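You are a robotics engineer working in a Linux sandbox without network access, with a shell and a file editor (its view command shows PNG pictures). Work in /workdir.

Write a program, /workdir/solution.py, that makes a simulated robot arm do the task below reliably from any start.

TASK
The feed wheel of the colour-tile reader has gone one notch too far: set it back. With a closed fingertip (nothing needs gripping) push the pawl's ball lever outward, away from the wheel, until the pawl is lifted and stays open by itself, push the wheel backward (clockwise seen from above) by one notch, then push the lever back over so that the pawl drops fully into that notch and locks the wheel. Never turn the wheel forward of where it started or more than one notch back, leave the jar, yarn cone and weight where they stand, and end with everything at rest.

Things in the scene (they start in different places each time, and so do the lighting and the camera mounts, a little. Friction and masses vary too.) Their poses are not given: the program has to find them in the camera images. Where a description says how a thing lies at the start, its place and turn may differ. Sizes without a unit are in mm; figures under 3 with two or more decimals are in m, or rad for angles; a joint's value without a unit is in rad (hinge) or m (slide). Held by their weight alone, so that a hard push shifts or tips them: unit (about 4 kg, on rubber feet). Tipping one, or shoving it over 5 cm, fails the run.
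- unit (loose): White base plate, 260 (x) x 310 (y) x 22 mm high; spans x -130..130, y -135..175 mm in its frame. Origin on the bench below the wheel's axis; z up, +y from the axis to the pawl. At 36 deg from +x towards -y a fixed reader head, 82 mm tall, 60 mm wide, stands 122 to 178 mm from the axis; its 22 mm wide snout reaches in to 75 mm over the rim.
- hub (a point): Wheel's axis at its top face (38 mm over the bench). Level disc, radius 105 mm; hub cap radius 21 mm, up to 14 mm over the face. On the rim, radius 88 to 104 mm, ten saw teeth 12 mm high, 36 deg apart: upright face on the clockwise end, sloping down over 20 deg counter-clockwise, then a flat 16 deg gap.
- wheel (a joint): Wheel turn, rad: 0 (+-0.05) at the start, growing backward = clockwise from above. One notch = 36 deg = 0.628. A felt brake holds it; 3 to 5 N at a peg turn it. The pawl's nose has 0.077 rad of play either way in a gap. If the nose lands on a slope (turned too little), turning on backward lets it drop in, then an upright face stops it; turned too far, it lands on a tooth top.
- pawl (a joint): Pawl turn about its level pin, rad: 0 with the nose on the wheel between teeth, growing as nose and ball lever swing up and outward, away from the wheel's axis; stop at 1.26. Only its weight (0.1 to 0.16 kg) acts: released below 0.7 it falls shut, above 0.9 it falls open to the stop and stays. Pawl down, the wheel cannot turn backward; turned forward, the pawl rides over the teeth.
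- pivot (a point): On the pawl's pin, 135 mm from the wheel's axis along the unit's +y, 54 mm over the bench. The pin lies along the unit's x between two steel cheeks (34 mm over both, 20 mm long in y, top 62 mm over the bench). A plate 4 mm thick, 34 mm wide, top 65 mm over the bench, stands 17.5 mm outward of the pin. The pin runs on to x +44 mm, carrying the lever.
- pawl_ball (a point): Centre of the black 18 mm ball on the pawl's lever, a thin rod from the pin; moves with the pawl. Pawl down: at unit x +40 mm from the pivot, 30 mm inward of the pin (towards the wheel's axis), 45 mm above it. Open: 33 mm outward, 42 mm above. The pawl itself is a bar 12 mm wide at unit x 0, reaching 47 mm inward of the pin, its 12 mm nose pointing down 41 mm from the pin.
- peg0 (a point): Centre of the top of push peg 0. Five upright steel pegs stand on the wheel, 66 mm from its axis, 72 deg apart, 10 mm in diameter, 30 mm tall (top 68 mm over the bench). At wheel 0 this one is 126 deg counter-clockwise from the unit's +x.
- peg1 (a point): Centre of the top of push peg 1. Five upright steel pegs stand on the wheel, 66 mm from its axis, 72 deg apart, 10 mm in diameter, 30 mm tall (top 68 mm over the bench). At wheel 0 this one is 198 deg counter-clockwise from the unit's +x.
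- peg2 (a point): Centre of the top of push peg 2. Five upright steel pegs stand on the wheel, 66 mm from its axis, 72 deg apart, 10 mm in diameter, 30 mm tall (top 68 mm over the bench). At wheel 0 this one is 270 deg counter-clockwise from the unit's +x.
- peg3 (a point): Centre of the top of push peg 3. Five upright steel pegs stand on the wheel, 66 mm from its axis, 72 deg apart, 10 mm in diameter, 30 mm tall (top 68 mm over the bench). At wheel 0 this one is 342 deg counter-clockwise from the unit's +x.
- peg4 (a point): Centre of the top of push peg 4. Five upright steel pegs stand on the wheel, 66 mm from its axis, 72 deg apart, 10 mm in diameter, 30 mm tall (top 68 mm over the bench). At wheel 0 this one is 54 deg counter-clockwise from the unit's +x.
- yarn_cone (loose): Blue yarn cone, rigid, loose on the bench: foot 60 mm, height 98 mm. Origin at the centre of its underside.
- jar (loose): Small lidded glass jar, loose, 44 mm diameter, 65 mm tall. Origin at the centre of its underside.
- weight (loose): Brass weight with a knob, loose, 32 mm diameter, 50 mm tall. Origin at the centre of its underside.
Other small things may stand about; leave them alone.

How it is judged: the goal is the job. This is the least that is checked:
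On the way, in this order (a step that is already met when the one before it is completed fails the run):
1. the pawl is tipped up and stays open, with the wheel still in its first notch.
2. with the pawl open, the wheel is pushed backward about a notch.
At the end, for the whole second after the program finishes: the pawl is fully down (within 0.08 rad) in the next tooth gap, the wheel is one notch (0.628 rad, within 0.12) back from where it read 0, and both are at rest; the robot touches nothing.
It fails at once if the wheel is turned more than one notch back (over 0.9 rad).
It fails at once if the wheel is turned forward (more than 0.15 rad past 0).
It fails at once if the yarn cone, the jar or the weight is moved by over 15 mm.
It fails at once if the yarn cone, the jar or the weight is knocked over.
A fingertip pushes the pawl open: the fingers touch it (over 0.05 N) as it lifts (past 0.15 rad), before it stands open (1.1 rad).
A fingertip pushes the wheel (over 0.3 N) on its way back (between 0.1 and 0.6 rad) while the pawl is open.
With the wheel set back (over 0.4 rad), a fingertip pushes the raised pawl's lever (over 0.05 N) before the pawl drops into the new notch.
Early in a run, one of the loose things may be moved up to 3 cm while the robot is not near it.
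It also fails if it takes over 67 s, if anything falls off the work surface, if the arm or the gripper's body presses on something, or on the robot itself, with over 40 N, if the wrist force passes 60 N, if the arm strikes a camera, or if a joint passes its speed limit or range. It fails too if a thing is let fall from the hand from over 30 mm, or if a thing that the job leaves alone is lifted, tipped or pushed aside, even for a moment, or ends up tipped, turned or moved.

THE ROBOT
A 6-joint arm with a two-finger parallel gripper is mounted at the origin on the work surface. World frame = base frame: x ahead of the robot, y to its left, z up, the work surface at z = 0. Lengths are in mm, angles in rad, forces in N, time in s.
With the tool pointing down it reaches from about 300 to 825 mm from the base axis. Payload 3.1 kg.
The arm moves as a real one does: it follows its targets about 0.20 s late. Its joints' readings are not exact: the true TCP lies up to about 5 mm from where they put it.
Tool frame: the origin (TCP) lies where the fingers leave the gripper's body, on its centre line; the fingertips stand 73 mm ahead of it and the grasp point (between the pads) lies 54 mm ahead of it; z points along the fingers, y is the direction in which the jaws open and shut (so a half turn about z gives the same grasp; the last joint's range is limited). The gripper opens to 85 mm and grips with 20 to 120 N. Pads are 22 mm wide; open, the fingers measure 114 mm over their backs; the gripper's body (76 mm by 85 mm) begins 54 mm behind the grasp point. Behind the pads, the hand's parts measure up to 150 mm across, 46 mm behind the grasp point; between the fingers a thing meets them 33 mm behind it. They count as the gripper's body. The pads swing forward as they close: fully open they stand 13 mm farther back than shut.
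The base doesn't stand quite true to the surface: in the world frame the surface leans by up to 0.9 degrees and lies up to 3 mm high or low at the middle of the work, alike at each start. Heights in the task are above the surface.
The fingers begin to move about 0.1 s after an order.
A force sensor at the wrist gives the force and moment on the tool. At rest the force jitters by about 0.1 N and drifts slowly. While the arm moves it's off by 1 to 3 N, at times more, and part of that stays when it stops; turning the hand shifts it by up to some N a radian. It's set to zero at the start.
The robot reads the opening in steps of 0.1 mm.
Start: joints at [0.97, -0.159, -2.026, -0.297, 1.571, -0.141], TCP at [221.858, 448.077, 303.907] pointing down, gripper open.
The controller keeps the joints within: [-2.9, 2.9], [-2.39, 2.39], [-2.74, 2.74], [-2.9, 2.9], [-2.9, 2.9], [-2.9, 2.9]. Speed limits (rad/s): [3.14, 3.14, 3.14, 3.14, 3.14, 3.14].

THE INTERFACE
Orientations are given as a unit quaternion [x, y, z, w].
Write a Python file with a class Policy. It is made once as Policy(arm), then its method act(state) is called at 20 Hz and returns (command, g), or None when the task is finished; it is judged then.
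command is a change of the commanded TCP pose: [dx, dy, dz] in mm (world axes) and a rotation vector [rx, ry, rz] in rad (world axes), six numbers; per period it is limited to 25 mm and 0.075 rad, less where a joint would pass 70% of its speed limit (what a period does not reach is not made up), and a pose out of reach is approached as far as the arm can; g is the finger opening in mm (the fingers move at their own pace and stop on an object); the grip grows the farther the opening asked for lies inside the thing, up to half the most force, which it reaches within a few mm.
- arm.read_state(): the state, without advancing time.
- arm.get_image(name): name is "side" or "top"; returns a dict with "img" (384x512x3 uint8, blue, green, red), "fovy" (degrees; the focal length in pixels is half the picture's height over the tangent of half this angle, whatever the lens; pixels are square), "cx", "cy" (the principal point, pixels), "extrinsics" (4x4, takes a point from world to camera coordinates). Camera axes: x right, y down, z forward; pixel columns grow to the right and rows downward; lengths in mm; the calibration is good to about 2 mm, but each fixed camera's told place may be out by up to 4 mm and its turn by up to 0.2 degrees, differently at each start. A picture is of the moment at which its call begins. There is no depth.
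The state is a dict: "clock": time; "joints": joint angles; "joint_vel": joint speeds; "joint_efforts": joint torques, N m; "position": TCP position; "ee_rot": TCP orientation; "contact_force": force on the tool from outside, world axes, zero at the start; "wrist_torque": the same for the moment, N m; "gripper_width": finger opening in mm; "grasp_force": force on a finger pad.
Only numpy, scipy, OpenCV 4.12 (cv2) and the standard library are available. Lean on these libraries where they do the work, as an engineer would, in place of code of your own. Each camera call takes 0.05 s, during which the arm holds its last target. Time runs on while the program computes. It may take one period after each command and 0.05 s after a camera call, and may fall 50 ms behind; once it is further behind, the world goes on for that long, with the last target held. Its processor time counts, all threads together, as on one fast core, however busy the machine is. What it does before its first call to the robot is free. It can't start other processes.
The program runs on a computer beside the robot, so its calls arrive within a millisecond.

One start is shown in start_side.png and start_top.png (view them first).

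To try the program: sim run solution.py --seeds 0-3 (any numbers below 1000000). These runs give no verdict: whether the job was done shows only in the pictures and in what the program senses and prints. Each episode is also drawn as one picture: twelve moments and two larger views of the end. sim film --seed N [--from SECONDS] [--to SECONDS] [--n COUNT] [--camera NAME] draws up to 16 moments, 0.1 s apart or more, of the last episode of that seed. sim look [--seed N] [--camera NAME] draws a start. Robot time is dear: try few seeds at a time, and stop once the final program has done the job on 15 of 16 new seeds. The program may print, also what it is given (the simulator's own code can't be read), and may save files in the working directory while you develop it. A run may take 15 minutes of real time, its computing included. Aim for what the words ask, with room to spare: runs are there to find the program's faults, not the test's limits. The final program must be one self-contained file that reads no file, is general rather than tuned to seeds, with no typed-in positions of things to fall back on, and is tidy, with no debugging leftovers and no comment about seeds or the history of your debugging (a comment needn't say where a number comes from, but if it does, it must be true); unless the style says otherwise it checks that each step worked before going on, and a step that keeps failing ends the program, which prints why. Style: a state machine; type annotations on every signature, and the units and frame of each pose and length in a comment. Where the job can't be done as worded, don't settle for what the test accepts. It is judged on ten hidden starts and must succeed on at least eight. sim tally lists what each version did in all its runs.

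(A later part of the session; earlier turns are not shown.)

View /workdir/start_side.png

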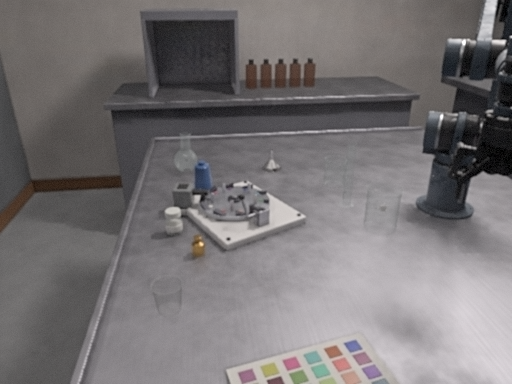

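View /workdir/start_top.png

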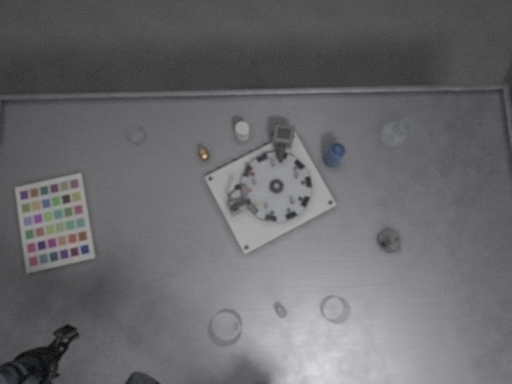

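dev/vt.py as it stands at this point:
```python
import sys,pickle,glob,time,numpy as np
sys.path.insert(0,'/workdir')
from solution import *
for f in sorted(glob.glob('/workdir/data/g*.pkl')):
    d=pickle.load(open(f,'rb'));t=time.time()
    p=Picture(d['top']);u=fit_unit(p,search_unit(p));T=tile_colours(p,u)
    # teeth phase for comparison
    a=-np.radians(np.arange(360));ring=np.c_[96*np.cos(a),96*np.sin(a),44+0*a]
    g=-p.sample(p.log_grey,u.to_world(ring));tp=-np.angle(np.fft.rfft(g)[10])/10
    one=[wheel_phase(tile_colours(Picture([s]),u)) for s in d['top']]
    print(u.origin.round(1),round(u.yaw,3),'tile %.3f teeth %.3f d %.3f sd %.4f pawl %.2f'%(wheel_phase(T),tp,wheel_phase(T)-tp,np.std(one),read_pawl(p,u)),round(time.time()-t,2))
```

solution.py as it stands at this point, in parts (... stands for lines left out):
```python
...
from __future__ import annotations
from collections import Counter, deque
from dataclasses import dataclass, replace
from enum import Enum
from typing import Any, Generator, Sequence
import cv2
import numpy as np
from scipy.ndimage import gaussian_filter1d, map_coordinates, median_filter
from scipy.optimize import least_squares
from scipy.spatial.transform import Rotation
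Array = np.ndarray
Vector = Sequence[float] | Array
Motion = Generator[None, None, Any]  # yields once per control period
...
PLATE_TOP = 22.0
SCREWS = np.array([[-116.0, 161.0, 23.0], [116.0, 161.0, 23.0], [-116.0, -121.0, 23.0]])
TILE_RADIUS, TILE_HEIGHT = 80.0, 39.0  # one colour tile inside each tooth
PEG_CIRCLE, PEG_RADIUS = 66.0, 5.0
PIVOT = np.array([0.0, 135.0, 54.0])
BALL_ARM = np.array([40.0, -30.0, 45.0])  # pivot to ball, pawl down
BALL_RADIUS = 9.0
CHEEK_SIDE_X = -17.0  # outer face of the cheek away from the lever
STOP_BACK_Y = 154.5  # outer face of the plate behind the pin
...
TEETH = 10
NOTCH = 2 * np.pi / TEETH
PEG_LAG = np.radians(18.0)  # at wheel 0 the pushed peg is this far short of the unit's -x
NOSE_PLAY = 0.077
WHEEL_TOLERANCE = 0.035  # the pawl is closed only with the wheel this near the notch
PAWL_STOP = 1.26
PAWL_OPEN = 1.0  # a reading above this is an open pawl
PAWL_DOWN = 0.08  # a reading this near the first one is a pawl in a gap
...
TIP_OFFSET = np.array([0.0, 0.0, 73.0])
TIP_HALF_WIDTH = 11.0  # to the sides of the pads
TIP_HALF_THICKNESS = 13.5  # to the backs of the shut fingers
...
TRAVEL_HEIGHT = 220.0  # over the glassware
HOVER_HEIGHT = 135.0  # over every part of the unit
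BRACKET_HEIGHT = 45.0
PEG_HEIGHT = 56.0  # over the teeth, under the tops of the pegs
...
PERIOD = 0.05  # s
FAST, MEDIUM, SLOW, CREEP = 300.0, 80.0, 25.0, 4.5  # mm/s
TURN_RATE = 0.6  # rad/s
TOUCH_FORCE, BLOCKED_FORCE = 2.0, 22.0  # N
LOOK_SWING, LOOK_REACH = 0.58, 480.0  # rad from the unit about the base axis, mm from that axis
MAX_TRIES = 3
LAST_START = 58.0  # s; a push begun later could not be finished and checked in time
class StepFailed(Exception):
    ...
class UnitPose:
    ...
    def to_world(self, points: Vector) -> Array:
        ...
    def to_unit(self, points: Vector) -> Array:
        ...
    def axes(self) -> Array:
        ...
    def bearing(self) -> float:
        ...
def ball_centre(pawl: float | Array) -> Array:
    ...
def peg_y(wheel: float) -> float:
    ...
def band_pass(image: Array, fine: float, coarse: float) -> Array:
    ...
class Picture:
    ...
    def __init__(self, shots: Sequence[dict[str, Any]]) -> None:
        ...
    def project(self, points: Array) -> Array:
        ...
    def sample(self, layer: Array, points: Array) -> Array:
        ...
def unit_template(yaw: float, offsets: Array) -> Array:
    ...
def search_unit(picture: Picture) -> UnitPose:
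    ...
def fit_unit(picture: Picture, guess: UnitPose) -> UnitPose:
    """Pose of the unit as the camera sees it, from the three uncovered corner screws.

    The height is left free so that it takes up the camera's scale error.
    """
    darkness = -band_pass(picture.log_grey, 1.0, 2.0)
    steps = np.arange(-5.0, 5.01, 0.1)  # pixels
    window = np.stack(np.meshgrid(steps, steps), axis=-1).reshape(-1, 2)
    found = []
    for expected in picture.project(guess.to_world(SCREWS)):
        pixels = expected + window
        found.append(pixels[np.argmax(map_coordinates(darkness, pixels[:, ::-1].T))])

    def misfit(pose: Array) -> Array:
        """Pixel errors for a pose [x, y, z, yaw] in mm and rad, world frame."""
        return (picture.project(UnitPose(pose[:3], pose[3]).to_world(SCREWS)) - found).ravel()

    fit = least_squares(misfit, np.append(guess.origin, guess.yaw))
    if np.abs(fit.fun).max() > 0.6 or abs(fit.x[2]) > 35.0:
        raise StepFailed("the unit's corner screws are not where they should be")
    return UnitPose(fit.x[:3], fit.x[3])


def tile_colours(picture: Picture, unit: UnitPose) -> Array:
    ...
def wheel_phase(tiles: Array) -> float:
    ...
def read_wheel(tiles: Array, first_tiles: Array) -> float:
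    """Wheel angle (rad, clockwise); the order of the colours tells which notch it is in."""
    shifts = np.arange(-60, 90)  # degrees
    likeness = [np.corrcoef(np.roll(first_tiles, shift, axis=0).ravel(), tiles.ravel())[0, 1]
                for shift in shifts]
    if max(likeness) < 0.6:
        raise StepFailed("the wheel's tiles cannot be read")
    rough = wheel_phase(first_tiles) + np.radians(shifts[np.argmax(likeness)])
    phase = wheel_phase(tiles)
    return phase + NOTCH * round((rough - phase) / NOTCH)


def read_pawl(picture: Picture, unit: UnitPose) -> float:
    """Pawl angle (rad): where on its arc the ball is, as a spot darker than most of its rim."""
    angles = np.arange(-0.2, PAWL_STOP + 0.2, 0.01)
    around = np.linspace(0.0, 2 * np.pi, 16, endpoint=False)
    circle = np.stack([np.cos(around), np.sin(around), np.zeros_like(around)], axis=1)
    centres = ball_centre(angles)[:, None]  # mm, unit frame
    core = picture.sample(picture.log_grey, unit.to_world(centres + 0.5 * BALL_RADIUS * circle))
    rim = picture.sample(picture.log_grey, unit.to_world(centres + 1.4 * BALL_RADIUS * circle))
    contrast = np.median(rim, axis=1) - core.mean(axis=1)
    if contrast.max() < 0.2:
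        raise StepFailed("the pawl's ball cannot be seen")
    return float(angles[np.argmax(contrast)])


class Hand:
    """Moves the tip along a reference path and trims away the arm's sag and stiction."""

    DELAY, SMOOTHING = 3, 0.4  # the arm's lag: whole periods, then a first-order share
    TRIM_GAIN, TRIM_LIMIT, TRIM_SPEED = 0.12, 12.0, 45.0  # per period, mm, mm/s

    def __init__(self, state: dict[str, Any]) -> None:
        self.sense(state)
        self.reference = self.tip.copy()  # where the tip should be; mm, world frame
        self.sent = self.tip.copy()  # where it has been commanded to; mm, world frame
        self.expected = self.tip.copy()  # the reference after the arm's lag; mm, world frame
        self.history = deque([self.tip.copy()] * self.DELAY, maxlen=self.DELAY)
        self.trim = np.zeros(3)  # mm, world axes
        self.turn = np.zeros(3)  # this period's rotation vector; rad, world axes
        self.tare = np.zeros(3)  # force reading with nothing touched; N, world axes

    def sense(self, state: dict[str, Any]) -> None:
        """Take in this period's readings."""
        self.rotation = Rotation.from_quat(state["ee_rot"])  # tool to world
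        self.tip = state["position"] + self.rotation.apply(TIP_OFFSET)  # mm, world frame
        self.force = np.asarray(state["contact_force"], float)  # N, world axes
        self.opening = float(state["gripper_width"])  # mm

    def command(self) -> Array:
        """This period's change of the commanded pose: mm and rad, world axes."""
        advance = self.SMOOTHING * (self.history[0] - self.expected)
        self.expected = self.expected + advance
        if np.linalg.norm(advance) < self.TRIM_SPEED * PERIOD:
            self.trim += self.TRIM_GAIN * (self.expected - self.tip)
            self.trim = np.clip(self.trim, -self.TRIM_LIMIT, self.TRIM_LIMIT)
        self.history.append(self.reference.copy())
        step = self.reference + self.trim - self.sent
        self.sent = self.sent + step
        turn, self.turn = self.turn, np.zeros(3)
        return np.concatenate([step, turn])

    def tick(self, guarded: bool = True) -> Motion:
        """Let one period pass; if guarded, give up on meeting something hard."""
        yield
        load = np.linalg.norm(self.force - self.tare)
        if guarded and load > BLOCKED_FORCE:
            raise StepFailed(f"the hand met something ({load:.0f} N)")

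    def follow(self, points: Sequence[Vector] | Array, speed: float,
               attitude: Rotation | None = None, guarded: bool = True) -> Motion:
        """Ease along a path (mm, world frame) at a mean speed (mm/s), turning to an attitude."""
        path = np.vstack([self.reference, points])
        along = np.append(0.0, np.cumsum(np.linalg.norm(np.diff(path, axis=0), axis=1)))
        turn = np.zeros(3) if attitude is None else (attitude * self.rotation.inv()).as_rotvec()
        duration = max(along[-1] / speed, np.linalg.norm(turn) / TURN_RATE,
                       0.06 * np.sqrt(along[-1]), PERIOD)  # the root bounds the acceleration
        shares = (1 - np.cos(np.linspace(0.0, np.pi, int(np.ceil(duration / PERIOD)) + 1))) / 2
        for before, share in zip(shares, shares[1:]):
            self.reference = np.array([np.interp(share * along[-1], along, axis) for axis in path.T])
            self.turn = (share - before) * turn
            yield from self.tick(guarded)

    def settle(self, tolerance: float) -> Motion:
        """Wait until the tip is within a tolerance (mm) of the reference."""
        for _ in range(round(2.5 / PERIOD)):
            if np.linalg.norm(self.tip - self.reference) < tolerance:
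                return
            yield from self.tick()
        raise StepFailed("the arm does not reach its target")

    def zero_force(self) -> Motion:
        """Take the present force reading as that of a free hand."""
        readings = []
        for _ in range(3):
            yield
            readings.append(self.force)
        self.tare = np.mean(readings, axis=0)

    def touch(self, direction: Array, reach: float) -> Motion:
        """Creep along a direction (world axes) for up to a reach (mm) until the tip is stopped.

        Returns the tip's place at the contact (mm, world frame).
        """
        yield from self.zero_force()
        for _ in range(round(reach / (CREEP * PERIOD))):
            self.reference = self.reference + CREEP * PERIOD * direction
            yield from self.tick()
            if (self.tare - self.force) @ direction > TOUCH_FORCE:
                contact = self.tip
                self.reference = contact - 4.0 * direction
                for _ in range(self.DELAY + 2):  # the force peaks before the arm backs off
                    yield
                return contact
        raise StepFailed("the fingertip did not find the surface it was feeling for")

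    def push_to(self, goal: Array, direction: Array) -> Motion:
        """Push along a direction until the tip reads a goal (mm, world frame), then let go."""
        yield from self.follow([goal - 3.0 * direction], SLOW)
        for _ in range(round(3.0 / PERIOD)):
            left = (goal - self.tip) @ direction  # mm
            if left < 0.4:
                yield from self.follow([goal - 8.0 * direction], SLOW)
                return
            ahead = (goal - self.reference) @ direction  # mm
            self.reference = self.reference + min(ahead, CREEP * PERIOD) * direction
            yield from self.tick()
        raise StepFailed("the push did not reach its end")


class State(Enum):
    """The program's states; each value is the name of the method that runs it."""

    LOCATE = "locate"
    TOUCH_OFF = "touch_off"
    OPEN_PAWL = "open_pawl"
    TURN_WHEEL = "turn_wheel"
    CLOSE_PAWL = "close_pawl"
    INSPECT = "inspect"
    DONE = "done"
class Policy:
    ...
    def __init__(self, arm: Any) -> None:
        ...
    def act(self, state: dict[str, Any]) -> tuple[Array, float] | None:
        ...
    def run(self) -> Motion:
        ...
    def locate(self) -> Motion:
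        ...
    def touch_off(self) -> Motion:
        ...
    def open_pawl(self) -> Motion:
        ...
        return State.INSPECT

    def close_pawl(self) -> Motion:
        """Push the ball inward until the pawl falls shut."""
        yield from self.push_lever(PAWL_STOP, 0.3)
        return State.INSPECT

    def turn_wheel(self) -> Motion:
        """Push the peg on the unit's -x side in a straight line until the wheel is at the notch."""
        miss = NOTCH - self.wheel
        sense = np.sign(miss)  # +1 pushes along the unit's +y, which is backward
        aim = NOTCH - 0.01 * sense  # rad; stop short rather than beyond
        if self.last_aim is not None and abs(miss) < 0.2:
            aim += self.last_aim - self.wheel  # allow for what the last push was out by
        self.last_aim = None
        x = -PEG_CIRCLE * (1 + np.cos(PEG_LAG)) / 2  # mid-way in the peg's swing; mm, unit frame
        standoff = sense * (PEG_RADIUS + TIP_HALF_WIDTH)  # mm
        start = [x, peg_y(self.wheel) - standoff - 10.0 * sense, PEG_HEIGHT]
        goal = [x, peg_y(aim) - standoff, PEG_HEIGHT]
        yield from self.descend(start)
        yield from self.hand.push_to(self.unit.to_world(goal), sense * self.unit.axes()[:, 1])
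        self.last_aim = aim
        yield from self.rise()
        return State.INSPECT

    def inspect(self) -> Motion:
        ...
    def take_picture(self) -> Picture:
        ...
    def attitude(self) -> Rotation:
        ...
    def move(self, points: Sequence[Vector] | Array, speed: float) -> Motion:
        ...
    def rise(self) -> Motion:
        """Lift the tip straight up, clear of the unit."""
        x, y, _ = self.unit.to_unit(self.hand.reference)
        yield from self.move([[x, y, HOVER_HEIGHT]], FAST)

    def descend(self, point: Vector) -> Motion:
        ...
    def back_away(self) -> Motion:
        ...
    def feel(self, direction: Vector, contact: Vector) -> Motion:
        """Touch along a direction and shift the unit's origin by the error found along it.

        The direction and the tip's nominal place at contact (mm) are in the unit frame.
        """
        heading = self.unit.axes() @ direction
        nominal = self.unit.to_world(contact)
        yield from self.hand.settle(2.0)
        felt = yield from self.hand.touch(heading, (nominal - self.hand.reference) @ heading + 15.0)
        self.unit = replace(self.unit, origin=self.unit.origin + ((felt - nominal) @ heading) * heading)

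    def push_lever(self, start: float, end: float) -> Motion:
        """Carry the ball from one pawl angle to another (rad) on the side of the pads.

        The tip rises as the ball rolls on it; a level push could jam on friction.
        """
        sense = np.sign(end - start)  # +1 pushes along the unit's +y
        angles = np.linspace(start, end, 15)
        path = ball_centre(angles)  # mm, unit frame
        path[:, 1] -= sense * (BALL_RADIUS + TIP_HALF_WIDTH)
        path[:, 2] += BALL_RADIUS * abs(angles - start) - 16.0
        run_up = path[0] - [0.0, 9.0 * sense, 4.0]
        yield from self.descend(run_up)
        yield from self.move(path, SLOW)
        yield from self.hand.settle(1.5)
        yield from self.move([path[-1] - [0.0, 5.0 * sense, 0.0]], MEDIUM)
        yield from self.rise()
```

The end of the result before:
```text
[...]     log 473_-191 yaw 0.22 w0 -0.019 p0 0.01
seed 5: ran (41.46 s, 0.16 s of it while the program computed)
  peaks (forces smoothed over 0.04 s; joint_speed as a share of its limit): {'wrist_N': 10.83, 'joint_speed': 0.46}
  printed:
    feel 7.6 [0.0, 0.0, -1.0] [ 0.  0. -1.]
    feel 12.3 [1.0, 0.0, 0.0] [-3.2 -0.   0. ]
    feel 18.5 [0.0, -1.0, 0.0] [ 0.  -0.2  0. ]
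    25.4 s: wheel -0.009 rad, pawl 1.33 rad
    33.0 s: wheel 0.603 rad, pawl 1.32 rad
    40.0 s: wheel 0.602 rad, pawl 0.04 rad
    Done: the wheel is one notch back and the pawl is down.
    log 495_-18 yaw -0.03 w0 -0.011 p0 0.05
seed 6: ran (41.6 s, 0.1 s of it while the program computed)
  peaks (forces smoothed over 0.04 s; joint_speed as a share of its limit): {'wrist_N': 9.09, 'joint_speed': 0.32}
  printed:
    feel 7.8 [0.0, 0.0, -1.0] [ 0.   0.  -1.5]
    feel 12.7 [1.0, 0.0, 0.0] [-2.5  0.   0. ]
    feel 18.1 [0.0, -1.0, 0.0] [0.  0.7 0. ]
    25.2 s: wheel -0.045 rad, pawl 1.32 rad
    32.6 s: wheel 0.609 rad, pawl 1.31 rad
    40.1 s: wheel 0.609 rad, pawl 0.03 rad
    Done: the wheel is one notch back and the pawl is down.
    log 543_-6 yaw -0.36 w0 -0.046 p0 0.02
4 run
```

```bash
cd /workdir; sed -i 's/        aim = NOTCH - 0.01 \* sense  # rad; stop short rather than beyond/        aim = NOTCH  # rad/' solution.py
for e in -5 5; do cat solution.py dev/tail.py > dev/inj$e.py; cat >> dev/inj$e.py <<E
_Q=Policy
class Policy(_Q):
    def touch_off(s):
        r=yield from super().touch_off()
        s.unit=replace(s.unit,origin=s.unit.origin+($e)*s.unit.axes()[:,1]);return r
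    def act(s,st):
        if s.tag=='turn_wheel' and hasattr(s,'unit'):
            A=s.unit.axes().T;F=A@st['contact_force'];M=A@st['wrist_torque'];t=s.unit.to_unit(s.hand.tip)
            if not hasattr(s,'F0') and t[2]<60: s.F0=F;s.M0=M;s.xs=[]
            if hasattr(s,'F0') and t[2]<60 and (F-s.F0)[1]<-2.5 and not s.last_aim:
                f=F-s.F0;m=(M-s.M0)*1000;s.xs.append((m[2]+11*f[0])/f[1]);
                if len(s.xs)==25: print('peg x on pad',np.round(np.percentile(s.xs,[20,50,80]),1))
        return super().act(st)
E
done; sim run dev/inj-5.py --seeds 7;  sim run dev/inj5.py --seeds 8
```

```text
seed 7: ran (48.67 s, 0.12 s of it while the program computed)
  peaks (forces smoothed over 0.04 s; joint_speed as a share of its limit): {'wrist_N': 6.62, 'joint_speed': 0.35}
  printed:
    feel 8.0 [0.0, 0.0, -1.0] [ 0.   0.  -1.4]
    feel 12.8 [1.0, 0.0, 0.0] [-3.2  0.   0. ]
    feel 18.2 [0.0, -1.0, 0.0] [ 0.  -0.4  0. ]
    25.5 s: wheel 0.054 rad, pawl 1.27 rad
    peg x on pad [-2.2  0.3  2.3]
    32.9 s: wheel 0.548 rad, pawl 1.28 rad
    39.1 s: wheel 0.623 rad, pawl 1.28 rad
    47.2 s: wheel 0.623 rad, pawl 0.03 rad
    Done: the wheel is one notch back and the pawl is down.
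    log 594_-53 yaw -0.80 w0 0.055 p0 0.02
seed 7 drawn, picture: /workdir/pics/film_29_7.png
1 run
seed 8: ran (48.38 s, 0.08 s of it while the program computed)
  peaks (forces smoothed over 0.04 s; joint_speed as a share of its limit): {'wrist_N': 7.97, 'joint_speed': 0.49}
  printed:
    feel 7.6 [0.0, 0.0, -1.0] [ 0.   0.  -2.6]
    feel 11.8 [1.0, 0.0, 0.0] [-4.8  0.   0. ]
    feel 17.8 [0.0, -1.0, 0.0] [0.  0.2 0. ]
    24.8 s: wheel -0.024 rad, pawl 1.28 rad
    peg x on pad [-1.7  0.3  1.5]
    32.7 s: wheel 0.700 rad, pawl 1.33 rad
    38.7 s: wheel 0.606 rad, pawl 1.27 rad
    46.9 s: wheel 0.607 rad, pawl 0.04 rad
    Done: the wheel is one notch back and the pawl is down.
    log 578_158 yaw 0.14 w0 -0.023 p0 0.04
seed 8 drawn, picture: /workdir/pics/film_30_8.png
1 run
```

```bash
cd /workdir; cat > dev/marg.py <<'E'
import sys,pickle,glob,numpy as np
sys.path.insert(0,'/workdir')
src=open('/workdir/solution.py').read()
src=src.replace("    if max(likeness) <","    M.append(('like',max(likeness),max(l for l,s in zip(likeness,shifts) if abs(s-shifts[np.argmax(likeness)])>15)))\n    if max(likeness) <")
src=src.replace("    if contrast.max() <","    M.append(('ball',contrast.max(),contrast[abs(angles-angles[contrast.argmax()])>.35].max()))\n    if contrast.max() <")
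src=src.replace("    if np.abs(fit.fun).max() >","    M.append(('screw',np.abs(fit.fun).max(),0))\n    if np.abs(fit.fun).max() >")
M=[];exec(src)
for f in glob.glob('/workdir/data/r*.pkl')+glob.glob('/workdir/data/g*.pkl'):
    d=pickle.load(open(f,'rb'));P=[Picture(s) for s in (d[1] if isinstance(d,tuple) else [d['top']])]
    u=fit_unit(P[0],search_unit(P[0]));T=tile_colours(P[0],u);read_pawl(P[0],u)
    for p in P[1:]: v=fit_unit(p,u);read_wheel(tile_colours(p,v),T);read_pawl(p,v)
for k in('like','ball','screw'):
    a=np.array([m[1:] for m in M if m[0]==k]);print(k,len(a),a.min(0).round(2),a.max(0).round(2),'min gap',np.sort(a[:,0]-a[:,1])[:5].round(2))
E
python3 dev/marg.py; sed -n '215,500p' solution.py; awk 'length>102' solution.py
```

```text
like 29 [0.98 0.52] [1.   0.57] min gap [0.43 0.43 0.43 0.43 0.43]
ball 54 [0.49 0.03] [1.04 0.56] min gap [0.26 0.26 0.38 0.39 0.39]
screw 54 [0. 0.] [0.15 0.  ] min gap [0.   0.02 0.03 0.03 0.03]
    """Wheel angle (rad, clockwise); the order of the colours tells which notch it is in."""
    shifts = np.arange(-60, 90)  # degrees
    likeness = [np.corrcoef(np.roll(first_tiles, shift, axis=0).ravel(), tiles.ravel())[0, 1]
                for shift in shifts]
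    if max(likeness) < 0.6:
        raise StepFailed("the wheel's tiles cannot be read")
    rough = wheel_phase(first_tiles) + np.radians(shifts[np.argmax(likeness)])
    phase = wheel_phase(tiles)
    return phase + NOTCH * round((rough - phase) / NOTCH)


def read_pawl(picture: Picture, unit: UnitPose) -> float:
    """Pawl angle (rad): where on its arc the ball is, as a spot darker than most of its rim."""
    angles = np.arange(-0.2, PAWL_STOP + 0.2, 0.01)
    around = np.linspace(0.0, 2 * np.pi, 16, endpoint=False)
    circle = np.stack([np.cos(around), np.sin(around), np.zeros_like(around)], axis=1)
    centres = ball_centre(angles)[:, None]  # mm, unit frame
    core = picture.sample(picture.log_grey, unit.to_world(centres + 0.5 * BALL_RADIUS * circle))
    rim = picture.sample(picture.log_grey, unit.to_world(centres + 1.4 * BALL_RADIUS * circle))
    contrast = np.median(rim, axis=1) - core.mean(axis=1)
    if contrast.max() < 0.2:
        raise StepFailed("the pawl's ball cannot be seen")
    return float(angles[np.argmax(contrast)])


class Hand:
    """Moves the tip along a reference path and trims away the arm's sag and stiction."""

    DELAY, SMOOTHING = 3, 0.4  # the arm's lag: whole periods, then a first-order share
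    TRIM_GAIN, TRIM_LIMIT, TRIM_SPEED = 0.12, 12.0, 45.0  # per period, mm, mm/s

    def __init__(self, state: dict[str, Any]) -> None:
        self.sense(state)
        self.reference = self.tip.copy()  # where the tip should be; mm, world frame
        self.sent = self.tip.copy()  # where it has been commanded to; mm, world frame
        self.expected = self.tip.copy()  # the reference after the arm's lag; mm, world frame
        self.history = deque([self.tip.copy()] * self.DELAY, maxlen=self.DELAY)
        self.trim = np.zeros(3)  # mm, world axes
        self.turn = np.zeros(3)  # this period's rotation vector; rad, world axes
        self.tare = np.zeros(3)  # force reading with nothing touched; N, world axes

    def sense(self, state: dict[str, Any]) -> None:
        """Take in this period's readings."""
        self.rotation = Rotation.from_quat(state["ee_rot"])  # tool to world
        self.tip = state["position"] + self.rotation.apply(TIP_OFFSET)  # mm, world frame
        self.force = np.asarray(state["contact_force"], float)  # N, world axes
        self.opening = float(state["gripper_width"])  # mm

    def command(self) -> Array:
        """This period's change of the commanded pose: mm and rad, world axes."""
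        advance = self.SMOOTHING * (self.history[0] - self.expected)
        self.expected = self.expected + advance
        if np.linalg.norm(advance) < self.TRIM_SPEED * PERIOD:
            self.trim += self.TRIM_GAIN * (self.expected - self.tip)
            self.trim = np.clip(self.trim, -self.TRIM_LIMIT, self.TRIM_LIMIT)
        self.history.append(self.reference.copy())
        step = self.reference + self.trim - self.sent
        self.sent = self.sent + step
        turn, self.turn = self.turn, np.zeros(3)
        return np.concatenate([step, turn])

    def tick(self, guarded: bool = True) -> Motion:
        """Let one period pass; if guarded, give up on meeting something hard."""
        yield
        load = np.linalg.norm(self.force - self.tare)
        if guarded and load > BLOCKED_FORCE:
            raise StepFailed(f"the hand met something ({load:.0f} N)")

    def follow(self, points: Sequence[Vector] | Array, speed: float,
               attitude: Rotation | None = None, guarded: bool = True) -> Motion:
        """Ease along a path (mm, world frame) at a mean speed (mm/s), turning to an attitude."""
        path = np.vstack([self.reference, points])
        along = np.append(0.0, np.cumsum(np.linalg.norm(np.diff(path, axis=0), axis=1)))
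        turn = np.zeros(3) if attitude is None else (attitude * self.rotation.inv()).as_rotvec()
        duration = max(along[-1] / speed, np.linalg.norm(turn) / TURN_RATE,
                       0.06 * np.sqrt(along[-1]), PERIOD)  # the root bounds the acceleration
        shares = (1 - np.cos(np.linspace(0.0, np.pi, int(np.ceil(duration / PERIOD)) + 1))) / 2
        for before, share in zip(shares, shares[1:]):
            self.reference = np.array([np.interp(share * along[-1], along, axis) for axis in path.T])
            self.turn = (share - before) * turn
            yield from self.tick(guarded)

    def settle(self, tolerance: float) -> Motion:
        """Wait until the tip is within a tolerance (mm) of the reference."""
        for _ in range(round(2.5 / PERIOD)):
            if np.linalg.norm(self.tip - self.reference) < tolerance:
                return
            yield from self.tick()
        raise StepFailed("the arm does not reach its target")

    def zero_force(self) -> Motion:
        """Take the present force reading as that of a free hand."""
        readings = []
        for _ in range(3):
            yield
            readings.append(self.force)
        self.tare = np.mean(readings, axis=0)

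    def touch(self, direction: Array, reach: float) -> Motion:
        """Creep along a direction (world axes) for up to a reach (mm) until the tip is stopped.

        Returns the tip's place at the contact (mm, world frame).
        """
        yield from self.zero_force()
        for _ in range(round(reach / (CREEP * PERIOD))):
            self.reference = self.reference + CREEP * PERIOD * direction
            yield from self.tick()
            if (self.tare - self.force) @ direction > TOUCH_FORCE:
                contact = self.tip
                self.reference = contact - 4.0 * direction
                for _ in range(self.DELAY + 2):  # the force peaks before the arm backs off
                    yield
                return contact
        raise StepFailed("the fingertip did not find the surface it was feeling for")

    def push_to(self, goal: Array, direction: Array) -> Motion:
        """Push along a direction until the tip reads a goal (mm, world frame), then let go."""
        yield from self.follow([goal - 3.0 * direction], SLOW)
        for _ in range(round(3.0 / PERIOD)):
            left = (goal - self.tip) @ direction  # mm
            if left < 0.4:
                yield from self.follow([goal - 8.0 * direction], SLOW)
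                return
            ahead = (goal - self.reference) @ direction  # mm
            self.reference = self.reference + min(ahead, CREEP * PERIOD) * direction
            yield from self.tick()
        raise StepFailed("the push did not reach its end")


class State(Enum):
    """The program's states; each value is the name of the method that runs it."""

    LOCATE = "locate"
    TOUCH_OFF = "touch_off"
    OPEN_PAWL = "open_pawl"
    TURN_WHEEL = "turn_wheel"
    CLOSE_PAWL = "close_pawl"
    INSPECT = "inspect"
    DONE = "done"


class Policy:
    """LOCATE, TOUCH_OFF, then OPEN_PAWL, TURN_WHEEL and CLOSE_PAWL, each followed by INSPECT."""

    seen: UnitPose  # the unit as the camera sees it
    unit: UnitPose  # the unit as the arm feels it
    first_tiles: Array
    first_pawl: float  # rad; what the camera reads with the pawl down
    wheel: float  # rad; the latest reading

    def __init__(self, arm: Any) -> None:
        self.arm = arm
        state = arm.read_state()
        self.clock = float(state["clock"])
        self.hand = Hand(state)
        self.last_aim: float | None = None  # rad; wheel angle that the last whole push aimed at
        self.machine = self.run()

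    def act(self, state: dict[str, Any]) -> tuple[Array, float] | None:
        """Advance the state machine by one period; the fingers stay shut."""
        self.clock = float(state["clock"])
        self.hand.sense(state)
        try:
            next(self.machine)
        except StopIteration:
            return None
        return self.hand.command(), 0.0

    def run(self) -> Motion:
        """Run the states; one that keeps failing ends the program."""
        state, tries, trouble = State.LOCATE, Counter(), ""
        while state is not State.DONE:
            if tries[state] >= MAX_TRIES:
                print(f"Giving up: {state.name} failed {MAX_TRIES} times; {trouble}.")
                return
            if self.clock > LAST_START and state is not State.INSPECT:
                print(f"Giving up: no time is left for {state.name}.")
                return
            tries[state] += 1
            try:
                following = yield from getattr(self, state.value)()
            except StepFailed as failure:
                trouble = str(failure)
                print(f"{state.name} failed: {trouble}.")
                yield from self.back_away()
                if state not in (State.LOCATE, State.TOUCH_OFF):
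                    state = State.INSPECT
            else:
                if state is State.INSPECT:
                    tries[state] = 0
                trouble = "the camera shows that it did not work"
                state = following
        print("Done: the wheel is one notch back and the pawl is down.")

    def locate(self) -> Motion:
        """Find the unit and note how wheel and pawl look at the start."""
        yield from self.hand.tick()
        picture = self.take_picture()
        self.seen = fit_unit(picture, search_unit(picture))
        self.first_tiles = tile_colours(picture, self.seen)
        self.first_pawl = read_pawl(picture, self.seen)
        self.wheel = wheel_phase(self.first_tiles)
        if abs(self.first_pawl) > 0.25:
            raise StepFailed(f"the pawl reads {self.first_pawl:.2f} rad, not down")
        self.unit = replace(self.seen, origin=self.seen.origin * [1.0, 1.0, 0.0])
        return State.TOUCH_OFF

    def touch_off(self) -> Motion:
        """Feel the base plate and two sides of the pawl's bracket to correct the unit's origin."""
        x, y = -62.0, 138.0  # bare plate beside the bracket; mm, unit frame
        above = self.unit.to_world([[x, y, TRAVEL_HEIGHT]])
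        yield from self.hand.follow(above, FAST, self.attitude(), guarded=False)
        yield from self.hand.zero_force()  # turning the hand has shifted the reading
        if self.hand.opening > 3.0:
            raise StepFailed("the fingers are not shut")
        yield from self.move([[x, y, PLATE_TOP + 13.0]], 1.5 * MEDIUM)
        yield from self.feel([0.0, 0.0, -1.0], [x, y, PLATE_TOP])

        cheek = [CHEEK_SIDE_X - TIP_HALF_THICKNESS, y, BRACKET_HEIGHT]  # tip at contact; mm, unit frame
        yield from self.move([[x, y, BRACKET_HEIGHT]], MEDIUM)
        yield from self.move([[cheek[0] - 17.0, y, BRACKET_HEIGHT]], SLOW)
        yield from self.feel([1.0, 0.0, 0.0], cheek)

        stop = [0.0, STOP_BACK_Y + TIP_HALF_WIDTH, BRACKET_HEIGHT]  # likewise
        clear_x, clear_y = cheek[0] - 12.0, stop[1] + 14.0
        yield from self.move([[clear_x, y, BRACKET_HEIGHT]], MEDIUM)
        yield from self.move([[clear_x, clear_y, BRACKET_HEIGHT]], MEDIUM)
        yield from self.move([[stop[0], clear_y, BRACKET_HEIGHT]], MEDIUM)
        yield from self.feel([0.0, -1.0, 0.0], stop)
        yield from self.move([[stop[0], stop[1] + 8.0, BRACKET_HEIGHT]], MEDIUM)
        yield from self.rise()
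        return State.OPEN_PAWL

    def open_pawl(self) -> Motion:
        """Push the ball outward until the pawl falls open."""
        yield from self.push_lever(0.0, 1.05)
        return State.INSPECT

    def close_pawl(self) -> Motion:
        """Push the ball inward until the pawl falls shut."""
        yield from self.push_lever(PAWL_STOP, 0.3)
        return State.INSPECT

    def turn_wheel(self) -> Motion:
        """Push the peg on the unit's -x side in a straight line until the wheel is at the notch."""
        miss = NOTCH - self.wheel
        sense = np.sign(miss)  # +1 pushes along the unit's +y, which is backward
        aim = NOTCH  # rad
        if self.last_aim is not None and abs(miss) < 0.2:
            aim += self.last_aim - self.wheel  # allow for what the last push was out by
        self.last_aim = None
        x = -PEG_CIRCLE * (1 + np.cos(PEG_LAG)) / 2  # mid-way in the peg's swing; mm, unit frame
        standoff = sense * (PEG_RADIUS + TIP_HALF_WIDTH)  # mm
        start = [x, peg_y(self.wheel) - standoff - 10.0 * sense, PEG_HEIGHT]
        goal = [x, peg_y(aim) - standoff, PEG_HEIGHT]
        yield from self.descend(start)
        yield from self.hand.push_to(self.unit.to_world(goal), sense * self.unit.axes()[:, 1])
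        self.last_aim = aim
        yield from self.rise()
        return State.INSPECT

    def inspect(self) -> Motion:
        """Swing the arm out of the camera's way, read wheel and pawl, and pick the next state."""
        bearing = self.unit.bearing() + LOOK_SWING
        aside = [LOOK_REACH * np.cos(bearing), LOOK_REACH * np.sin(bearing), TRAVEL_HEIGHT]  # world
        yield from self.hand.follow([aside], FAST)
        yield from self.hand.settle(5.0)
        picture = self.take_picture()
        seen = fit_unit(picture, self.seen)
        self.wheel = read_wheel(tile_colours(picture, seen), self.first_tiles)
        pawl = read_pawl(picture, seen)
        print(f"{self.clock:.1f} s: wheel {self.wheel:.3f} rad, pawl {pawl:.2f} rad")
        miss = abs(self.wheel - NOTCH)
        if pawl > PAWL_OPEN:
            return State.CLOSE_PAWL if miss < WHEEL_TOLERANCE else State.TURN_WHEEL
        if pawl - self.first_pawl < PAWL_DOWN and miss < NOSE_PLAY:
            return State.DONE
        return State.OPEN_PAWL

    def take_picture(self) -> Picture:
        """Average a few frames of the top camera."""
        return Picture([self.arm.get_image("top") for _ in range(3)])

    def attitude(self) -> Rotation:
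        """Tool to world: pointing down, jaws along the unit's x, the last joint well in range."""
        least = self.unit.bearing() - 0.7  # rad; the tool's x heads within a half turn above this
        cheek = [CHEEK_SIDE_X - TIP_HALF_THICKNESS, y, BRACKET_HEIGHT]  # tip at contact; mm, unit frame
        self.unit = replace(self.unit, origin=self.unit.origin + ((felt - nominal) @ heading) * heading)
```

```bash
cd /workdir; python3 - <<'E'
s=open('solution.py').read()
def r(a,b):
    global s
    assert s.count(a)==1,a
    s=s.replace(a,b)
r("        cheek = [CHEEK_SIDE_X - TIP_HALF_THICKNESS, y, BRACKET_HEIGHT]  # tip at contact; mm, unit frame\n",
  "        # cheek and stop are the tip's places at contact; mm, unit frame.\n        cheek = [CHEEK_SIDE_X - TIP_HALF_THICKNESS, y, BRACKET_HEIGHT]\n")
r("  # likewise\n","\n")
r("stop[1] + 14.0\n","stop[1] + 14.0  # way round; mm, unit frame\n")
r("        self.unit = replace(self.unit, origin=self.unit.origin + ((felt - nominal) @ heading) * heading)\n",
  "        error = (felt - nominal) @ heading  # mm\n        self.unit = replace(self.unit, origin=self.unit.origin + error * heading)\n")
r("nominal = self.unit.to_world(contact)\n","nominal = self.unit.to_world(contact)  # mm, world frame\n")
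r("        aside = [LOOK_REACH * np.cos(bearing), LOOK_REACH * np.sin(bearing), TRAVEL_HEIGHT]  # world\n        yield from self.hand.follow([aside], FAST)",
  "        x, y = LOOK_REACH * np.cos(bearing), LOOK_REACH * np.sin(bearing)  # mm, world frame\n        yield from self.hand.follow([[x, y, TRAVEL_HEIGHT]], FAST)")
r("        start = [x, peg_y","        # The tip's places before and after the push; mm, unit frame.\n        start = [x, peg_y")
r("[[x, y, TRAVEL_HEIGHT]])\n","[[x, y, TRAVEL_HEIGHT]])  # mm, world frame\n")
r("x, y, _ = self.unit.to_unit(self.hand.reference)\n","x, y, _ = self.unit.to_unit(self.hand.reference)  # mm, unit frame\n")
r("9.0 * sense, 4.0]\n","9.0 * sense, 4.0]  # mm, unit frame\n")
r("self.history = deque([self.tip.copy()] * self.DELAY, maxlen=self.DELAY)","self.history = deque([self.tip.copy()] * self.DELAY, self.DELAY)  # recent references")
r("    first_tiles: Array\n    first_pawl","    first_tiles: Array  # the ring of tiles at the start\n    first_pawl")
r("seen: UnitPose  # the unit as the camera sees it","seen: UnitPose  # the unit as the camera sees it; mm and rad, world frame")
r("unit: UnitPose  # the unit as the arm feels it","unit: UnitPose  # the unit as the arm feels it; mm and rad, world frame")
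open('solution.py','w').write(s)
E
sim run solution.py --seeds 1000-1007
```

```text
seed 1000: ran (43.53 s, 0.08 s of it while the program computed)
  peaks (forces smoothed over 0.04 s; joint_speed as a share of its limit): {'wrist_N': 7.67, 'joint_speed': 0.36}
  printed:
    26.3 s: wheel -0.029 rad, pawl 1.30 rad
    33.8 s: wheel 0.632 rad, pawl 1.29 rad
    42.1 s: wheel 0.632 rad, pawl 0.02 rad
    Done: the wheel is one notch back and the pawl is down.
seed 1001: ran (40.26 s, 0.21 s of it while the program computed)
  peaks (forces smoothed over 0.04 s; joint_speed as a share of its limit): {'wrist_N': 7.18, 'joint_speed': 0.57}
  printed:
    24.1 s: wheel -0.013 rad, pawl 1.29 rad
    32.3 s: wheel 0.624 rad, pawl 1.29 rad
    38.8 s: wheel 0.623 rad, pawl 0.09 rad
    Done: the wheel is one notch back and the pawl is down.
seed 1002: ran (40.78 s, 0.17 s of it while the program computed)
  peaks (forces smoothed over 0.04 s; joint_speed as a share of its limit): {'wrist_N': 8.22, 'joint_speed': 0.31}
  printed:
    24.2 s: wheel -0.045 rad, pawl 1.32 rad
    31.6 s: wheel 0.618 rad, pawl 1.31 rad
    39.3 s: wheel 0.618 rad, pawl 0.03 rad
    Done: the wheel is one notch back and the pawl is down.
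seed 1003: ran (41.72 s, 0.07 s of it while the program computed)
  peaks (forces smoothed over 0.04 s; joint_speed as a share of its limit): {'wrist_N': 8.3, 'joint_speed': 0.39}
  printed:
    24.8 s: wheel 0.006 rad, pawl 1.33 rad
    32.6 s: wheel 0.616 rad, pawl 1.33 rad
    40.3 s: wheel 0.618 rad, pawl 0.04 rad
    Done: the wheel is one notch back and the pawl is down.
seed 1004: ran (41.27 s, 0.07 s of it while the program computed)
  peaks (forces smoothed over 0.04 s; joint_speed as a share of its limit): {'wrist_N': 8.7, 'joint_speed': 0.43}
  printed:
    24.3 s: wheel 0.028 rad, pawl 1.32 rad
    32.1 s: wheel 0.613 rad, pawl 1.34 rad
    39.8 s: wheel 0.613 rad, pawl 0.04 rad
    Done: the wheel is one notch back and the pawl is down.
seed 1005: ran (42.4 s)
  peaks (forces smoothed over 0.04 s; joint_speed as a share of its limit): {'wrist_N': 7.99, 'joint_speed': 0.36}
  printed:
    25.4 s: wheel 0.025 rad, pawl 1.27 rad
    33.0 s: wheel 0.623 rad, pawl 1.26 rad
    41.0 s: wheel 0.624 rad, pawl 0.01 rad
    Done: the wheel is one notch back and the pawl is down.
seed 1006: ran (42.61 s, 0.06 s of it while the program computed)
  peaks (forces smoothed over 0.04 s; joint_speed as a share of its limit): {'wrist_N': 8.1, 'joint_speed': 0.36}
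  printed:
    25.5 s: wheel -0.008 rad, pawl 1.28 rad
    33.3 s: wheel 0.619 rad, pawl 1.29 rad
    41.2 s: wheel 0.618 rad, pawl 0.02 rad
    Done: the wheel is one notch back and the pawl is down.
seed 1007: ran (42.13 s, 0.07 s of it while the program computed)
  peaks (forces smoothed over 0.04 s; joint_speed as a share of its limit): {'wrist_N': 9.53, 'joint_speed': 0.4}
  printed:
    25.3 s: wheel 0.016 rad, pawl 1.33 rad
    33.2 s: wheel 0.611 rad, pawl 1.32 rad
    40.7 s: wheel 0.612 rad, pawl 0.04 rad
    Done: the wheel is one notch back and the pawl is down.
seed 1000 drawn, picture: /workdir/pics/film_38_1000.png
seed 1001 drawn, picture: /workdir/pics/film_38_1001.png
seed 1002 drawn, picture: /workdir/pics/film_38_1002.png
seed 1003 drawn, picture: /workdir/pics/film_38_1003.png
seed 1004 drawn, picture: /workdir/pics/film_38_1004.png
seed 1005 drawn, picture: /workdir/pics/film_38_1005.png
seed 1006 drawn, picture: /workdir/pics/film_38_1006.png
seed 1007 drawn, picture: /workdir/pics/film_38_1007.png
8 run
```

```bash
cd /workdir; sim run solution.py --seeds 1008-1015
```

View /workdir/pics/film_38_1001.png

```text
seed 1008: ran (40.65 s, 0.1 s of it while the program computed)
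  peaks (forces smoothed over 0.04 s; joint_speed as a share of its limit): {'wrist_N': 8.57, 'joint_speed': 0.48}
  printed:
    23.6 s: wheel -0.006 rad, pawl 1.32 rad
    31.9 s: wheel 0.618 rad, pawl 1.30 rad
    39.2 s: wheel 0.617 rad, pawl 0.02 rad
    Done: the wheel is one notch back and the pawl is down.
seed 1009: ran (40.36 s, 0.11 s of it while the program computed)
  peaks (forces smoothed over 0.04 s; joint_speed as a share of its limit): {'wrist_N': 7.33, 'joint_speed': 0.34}
  printed:
    24.4 s: wheel 0.028 rad, pawl 1.33 rad
    31.7 s: wheel 0.617 rad, pawl 1.32 rad
    38.9 s: wheel 0.616 rad, pawl 0.03 rad
    Done: the wheel is one notch back and the pawl is down.
seed 1010: ran (41.29 s, 0.09 s of it while the program computed)
  peaks (forces smoothed over 0.04 s; joint_speed as a share of its limit): {'wrist_N': 10.73, 'joint_speed': 0.48}
  printed:
    25.2 s: wheel 0.020 rad, pawl 1.35 rad
    32.9 s: wheel 0.610 rad, pawl 1.35 rad
    39.8 s: wheel 0.608 rad, pawl 0.09 rad
    Done: the wheel is one notch back and the pawl is down.
seed 1011: ran (42.2 s, 0.1 s of it while the program computed)
  peaks (forces smoothed over 0.04 s; joint_speed as a share of its limit): {'wrist_N': 9.45, 'joint_speed': 0.32}
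  printed:
    25.4 s: wheel -0.023 rad, pawl 1.31 rad
    33.1 s: wheel 0.620 rad, pawl 1.32 rad
    40.8 s: wheel 0.620 rad, pawl 0.03 rad
    Done: the wheel is one notch back and the pawl is down.
seed 1012: ran (39.85 s, 0.05 s of it while the program computed)
  peaks (forces smoothed over 0.04 s; joint_speed as a share of its limit): {'wrist_N': 9.41, 'joint_speed': 0.52}
  printed:
    22.9 s: wheel -0.018 rad, pawl 1.33 rad
    31.0 s: wheel 0.616 rad, pawl 1.33 rad
    38.4 s: wheel 0.616 rad, pawl 0.04 rad
    Done: the wheel is one notch back and the pawl is down.
seed 1013: ran (43.26 s, 0.16 s of it while the program computed)
  peaks (forces smoothed over 0.04 s; joint_speed as a share of its limit): {'wrist_N': 11.55, 'joint_speed': 0.48}
  printed:
    26.0 s: wheel 0.045 rad, pawl 1.30 rad
    33.8 s: wheel 0.615 rad, pawl 1.30 rad
    41.8 s: wheel 0.616 rad, pawl 0.03 rad
    Done: the wheel is one notch back and the pawl is down.
seed 1014: ran (42.1 s, 0.1 s of it while the program computed)
  peaks (forces smoothed over 0.04 s; joint_speed as a share of its limit): {'wrist_N': 7.89, 'joint_speed': 0.47}
  printed:
    25.7 s: wheel 0.006 rad, pawl 1.29 rad
    33.6 s: wheel 0.608 rad, pawl 1.30 rad
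    40.6 s: wheel 0.607 rad, pawl 0.03 rad
    Done: the wheel is one notch back and the pawl is down.
seed 1015: ran (43.17 s, 0.12 s of it while the program computed)
  peaks (forces smoothed over 0.04 s; joint_speed as a share of its limit): {'wrist_N': 7.57, 'joint_speed': 0.51}
  printed:
    26.4 s: wheel 0.011 rad, pawl 1.30 rad
    34.3 s: wheel 0.615 rad, pawl 1.31 rad
    41.7 s: wheel 0.613 rad, pawl 0.02 rad
    Done: the wheel is one notch back and the pawl is down.
seed 1008 drawn, picture: /workdir/pics/film_46_1008.png
seed 1009 drawn, picture: /workdir/pics/film_46_1009.png
seed 1010 drawn, picture: /workdir/pics/film_46_1010.png
seed 1011 drawn, picture: /workdir/pics/film_46_1011.png
seed 1012 drawn, picture: /workdir/pics/film_46_1012.png
seed 1013 drawn, picture: /workdir/pics/film_46_1013.png
seed 1014 drawn, picture: /workdir/pics/film_46_1014.png
seed 1015 drawn, picture: /workdir/pics/film_46_1015.png
8 run
```

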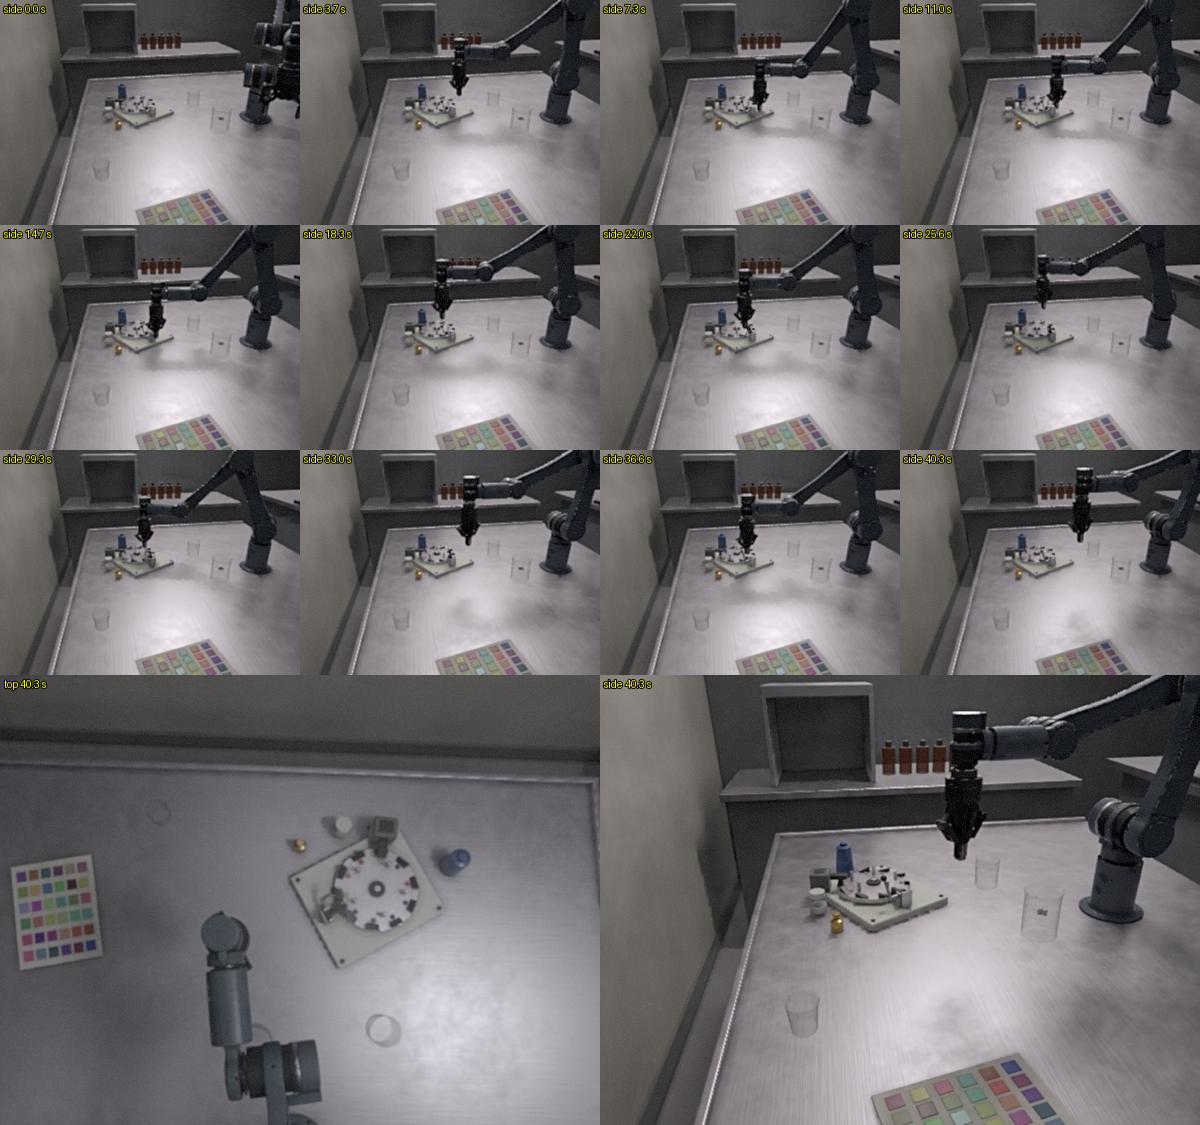

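```bash
cd /workdir; cat solution.py > dev/first.py; cat >> dev/first.py <<'E'

class Policy(Policy):
    def run(s):
        yield from s.locate(); print('start pawl reading %.2f'%s.first_pawl)
E
python3 -c "
import cv2,glob,numpy as np
T=[]
for f in sorted(glob.glob('pics/film_*_10[01][0-9].png'),key=lambda f:f[-8:]):
    i=cv2.imread(f);T.append(cv2.resize(np.hstack([i[70:185,70:250],i[520:635,970:1150]]),None,fx=1.4,fy=1.4,interpolation=cv2.INTER_CUBIC))
print(len(T));T+=[0*T[0]]*2
cv2.imwrite('/tmp/a.png',np.vstack([np.hstack(T[k*3:k*3+3]) for k in range(6)]))"
sim run dev/first.py --seeds 1001,1010 | grep -E "ran|reading"; sim tally solution.py | tail -8
```

View /tmp/a.png

```text
16
seed 1001: ran (1.5 s)
    start pawl reading 0.07
seed 1010: ran (1.57 s, 0.07 s of it while the program computed)
    start pawl reading 0.07
version 3, dev/logged.py: 1 runs, on seeds 0; peak wrist force 46 N, highest fall 0 mm, largest shift of a thing to be left alone 0 mm
version 4, dev/fing.py: 1 runs, on seeds 0; peak wrist force 3 N, highest fall 0 mm, largest shift of a thing to be left alone 0 mm
version 5, dev/logged.py: 5 runs, on seeds 0-4; peak wrist force 34 N, highest fall 0 mm, largest shift of a thing to be left alone 0 mm
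version 6, dev/logged.py: 4 runs, on seeds 1,3,5-6; peak wrist force 11 N, highest fall 0 mm, largest shift of a thing to be left alone 0 mm
version 7, dev/inj-5.py: 1 runs, on seeds 7; peak wrist force 7 N, highest fall 0 mm, largest shift of a thing to be left alone 0 mm
version 8, dev/inj5.py: 1 runs, on seeds 8; peak wrist force 8 N, highest fall 0 mm, largest shift of a thing to be left alone 0 mm
version 9, solution.py as it stands: 16 runs, on seeds 1000-1015; peak wrist force 12 N, highest fall 0 mm, largest shift of a thing to be left alone 0 mm
version 10, dev/first.py: 2 runs, on seeds 1001,1010; peak wrist force 0 N, highest fall 0 mm, largest shift of a thing to be left alone 0 mm
```

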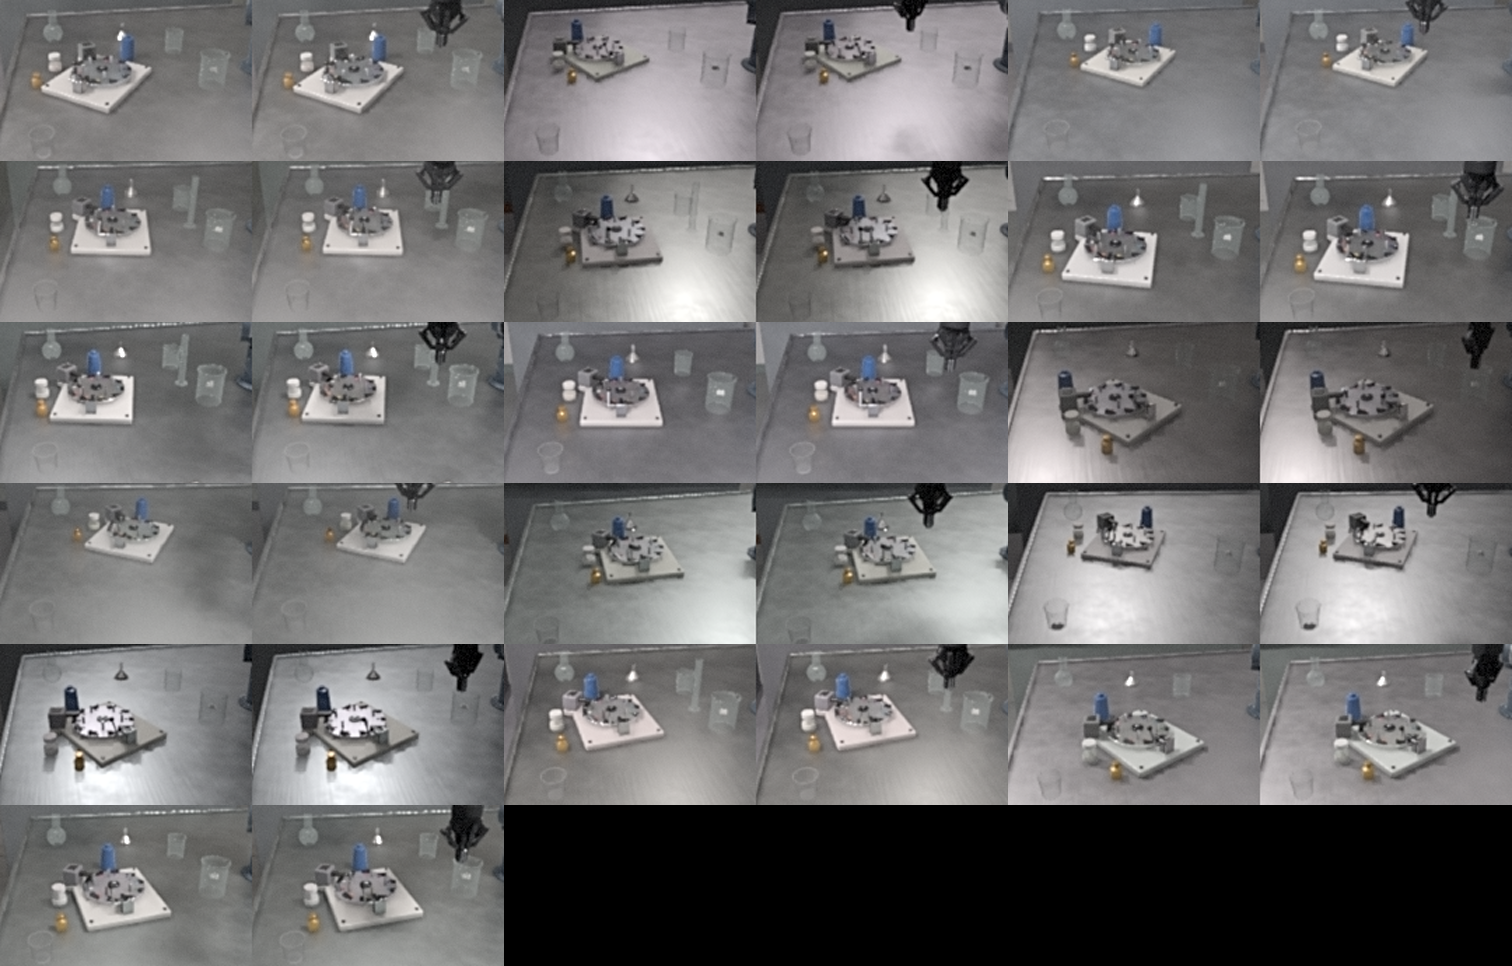

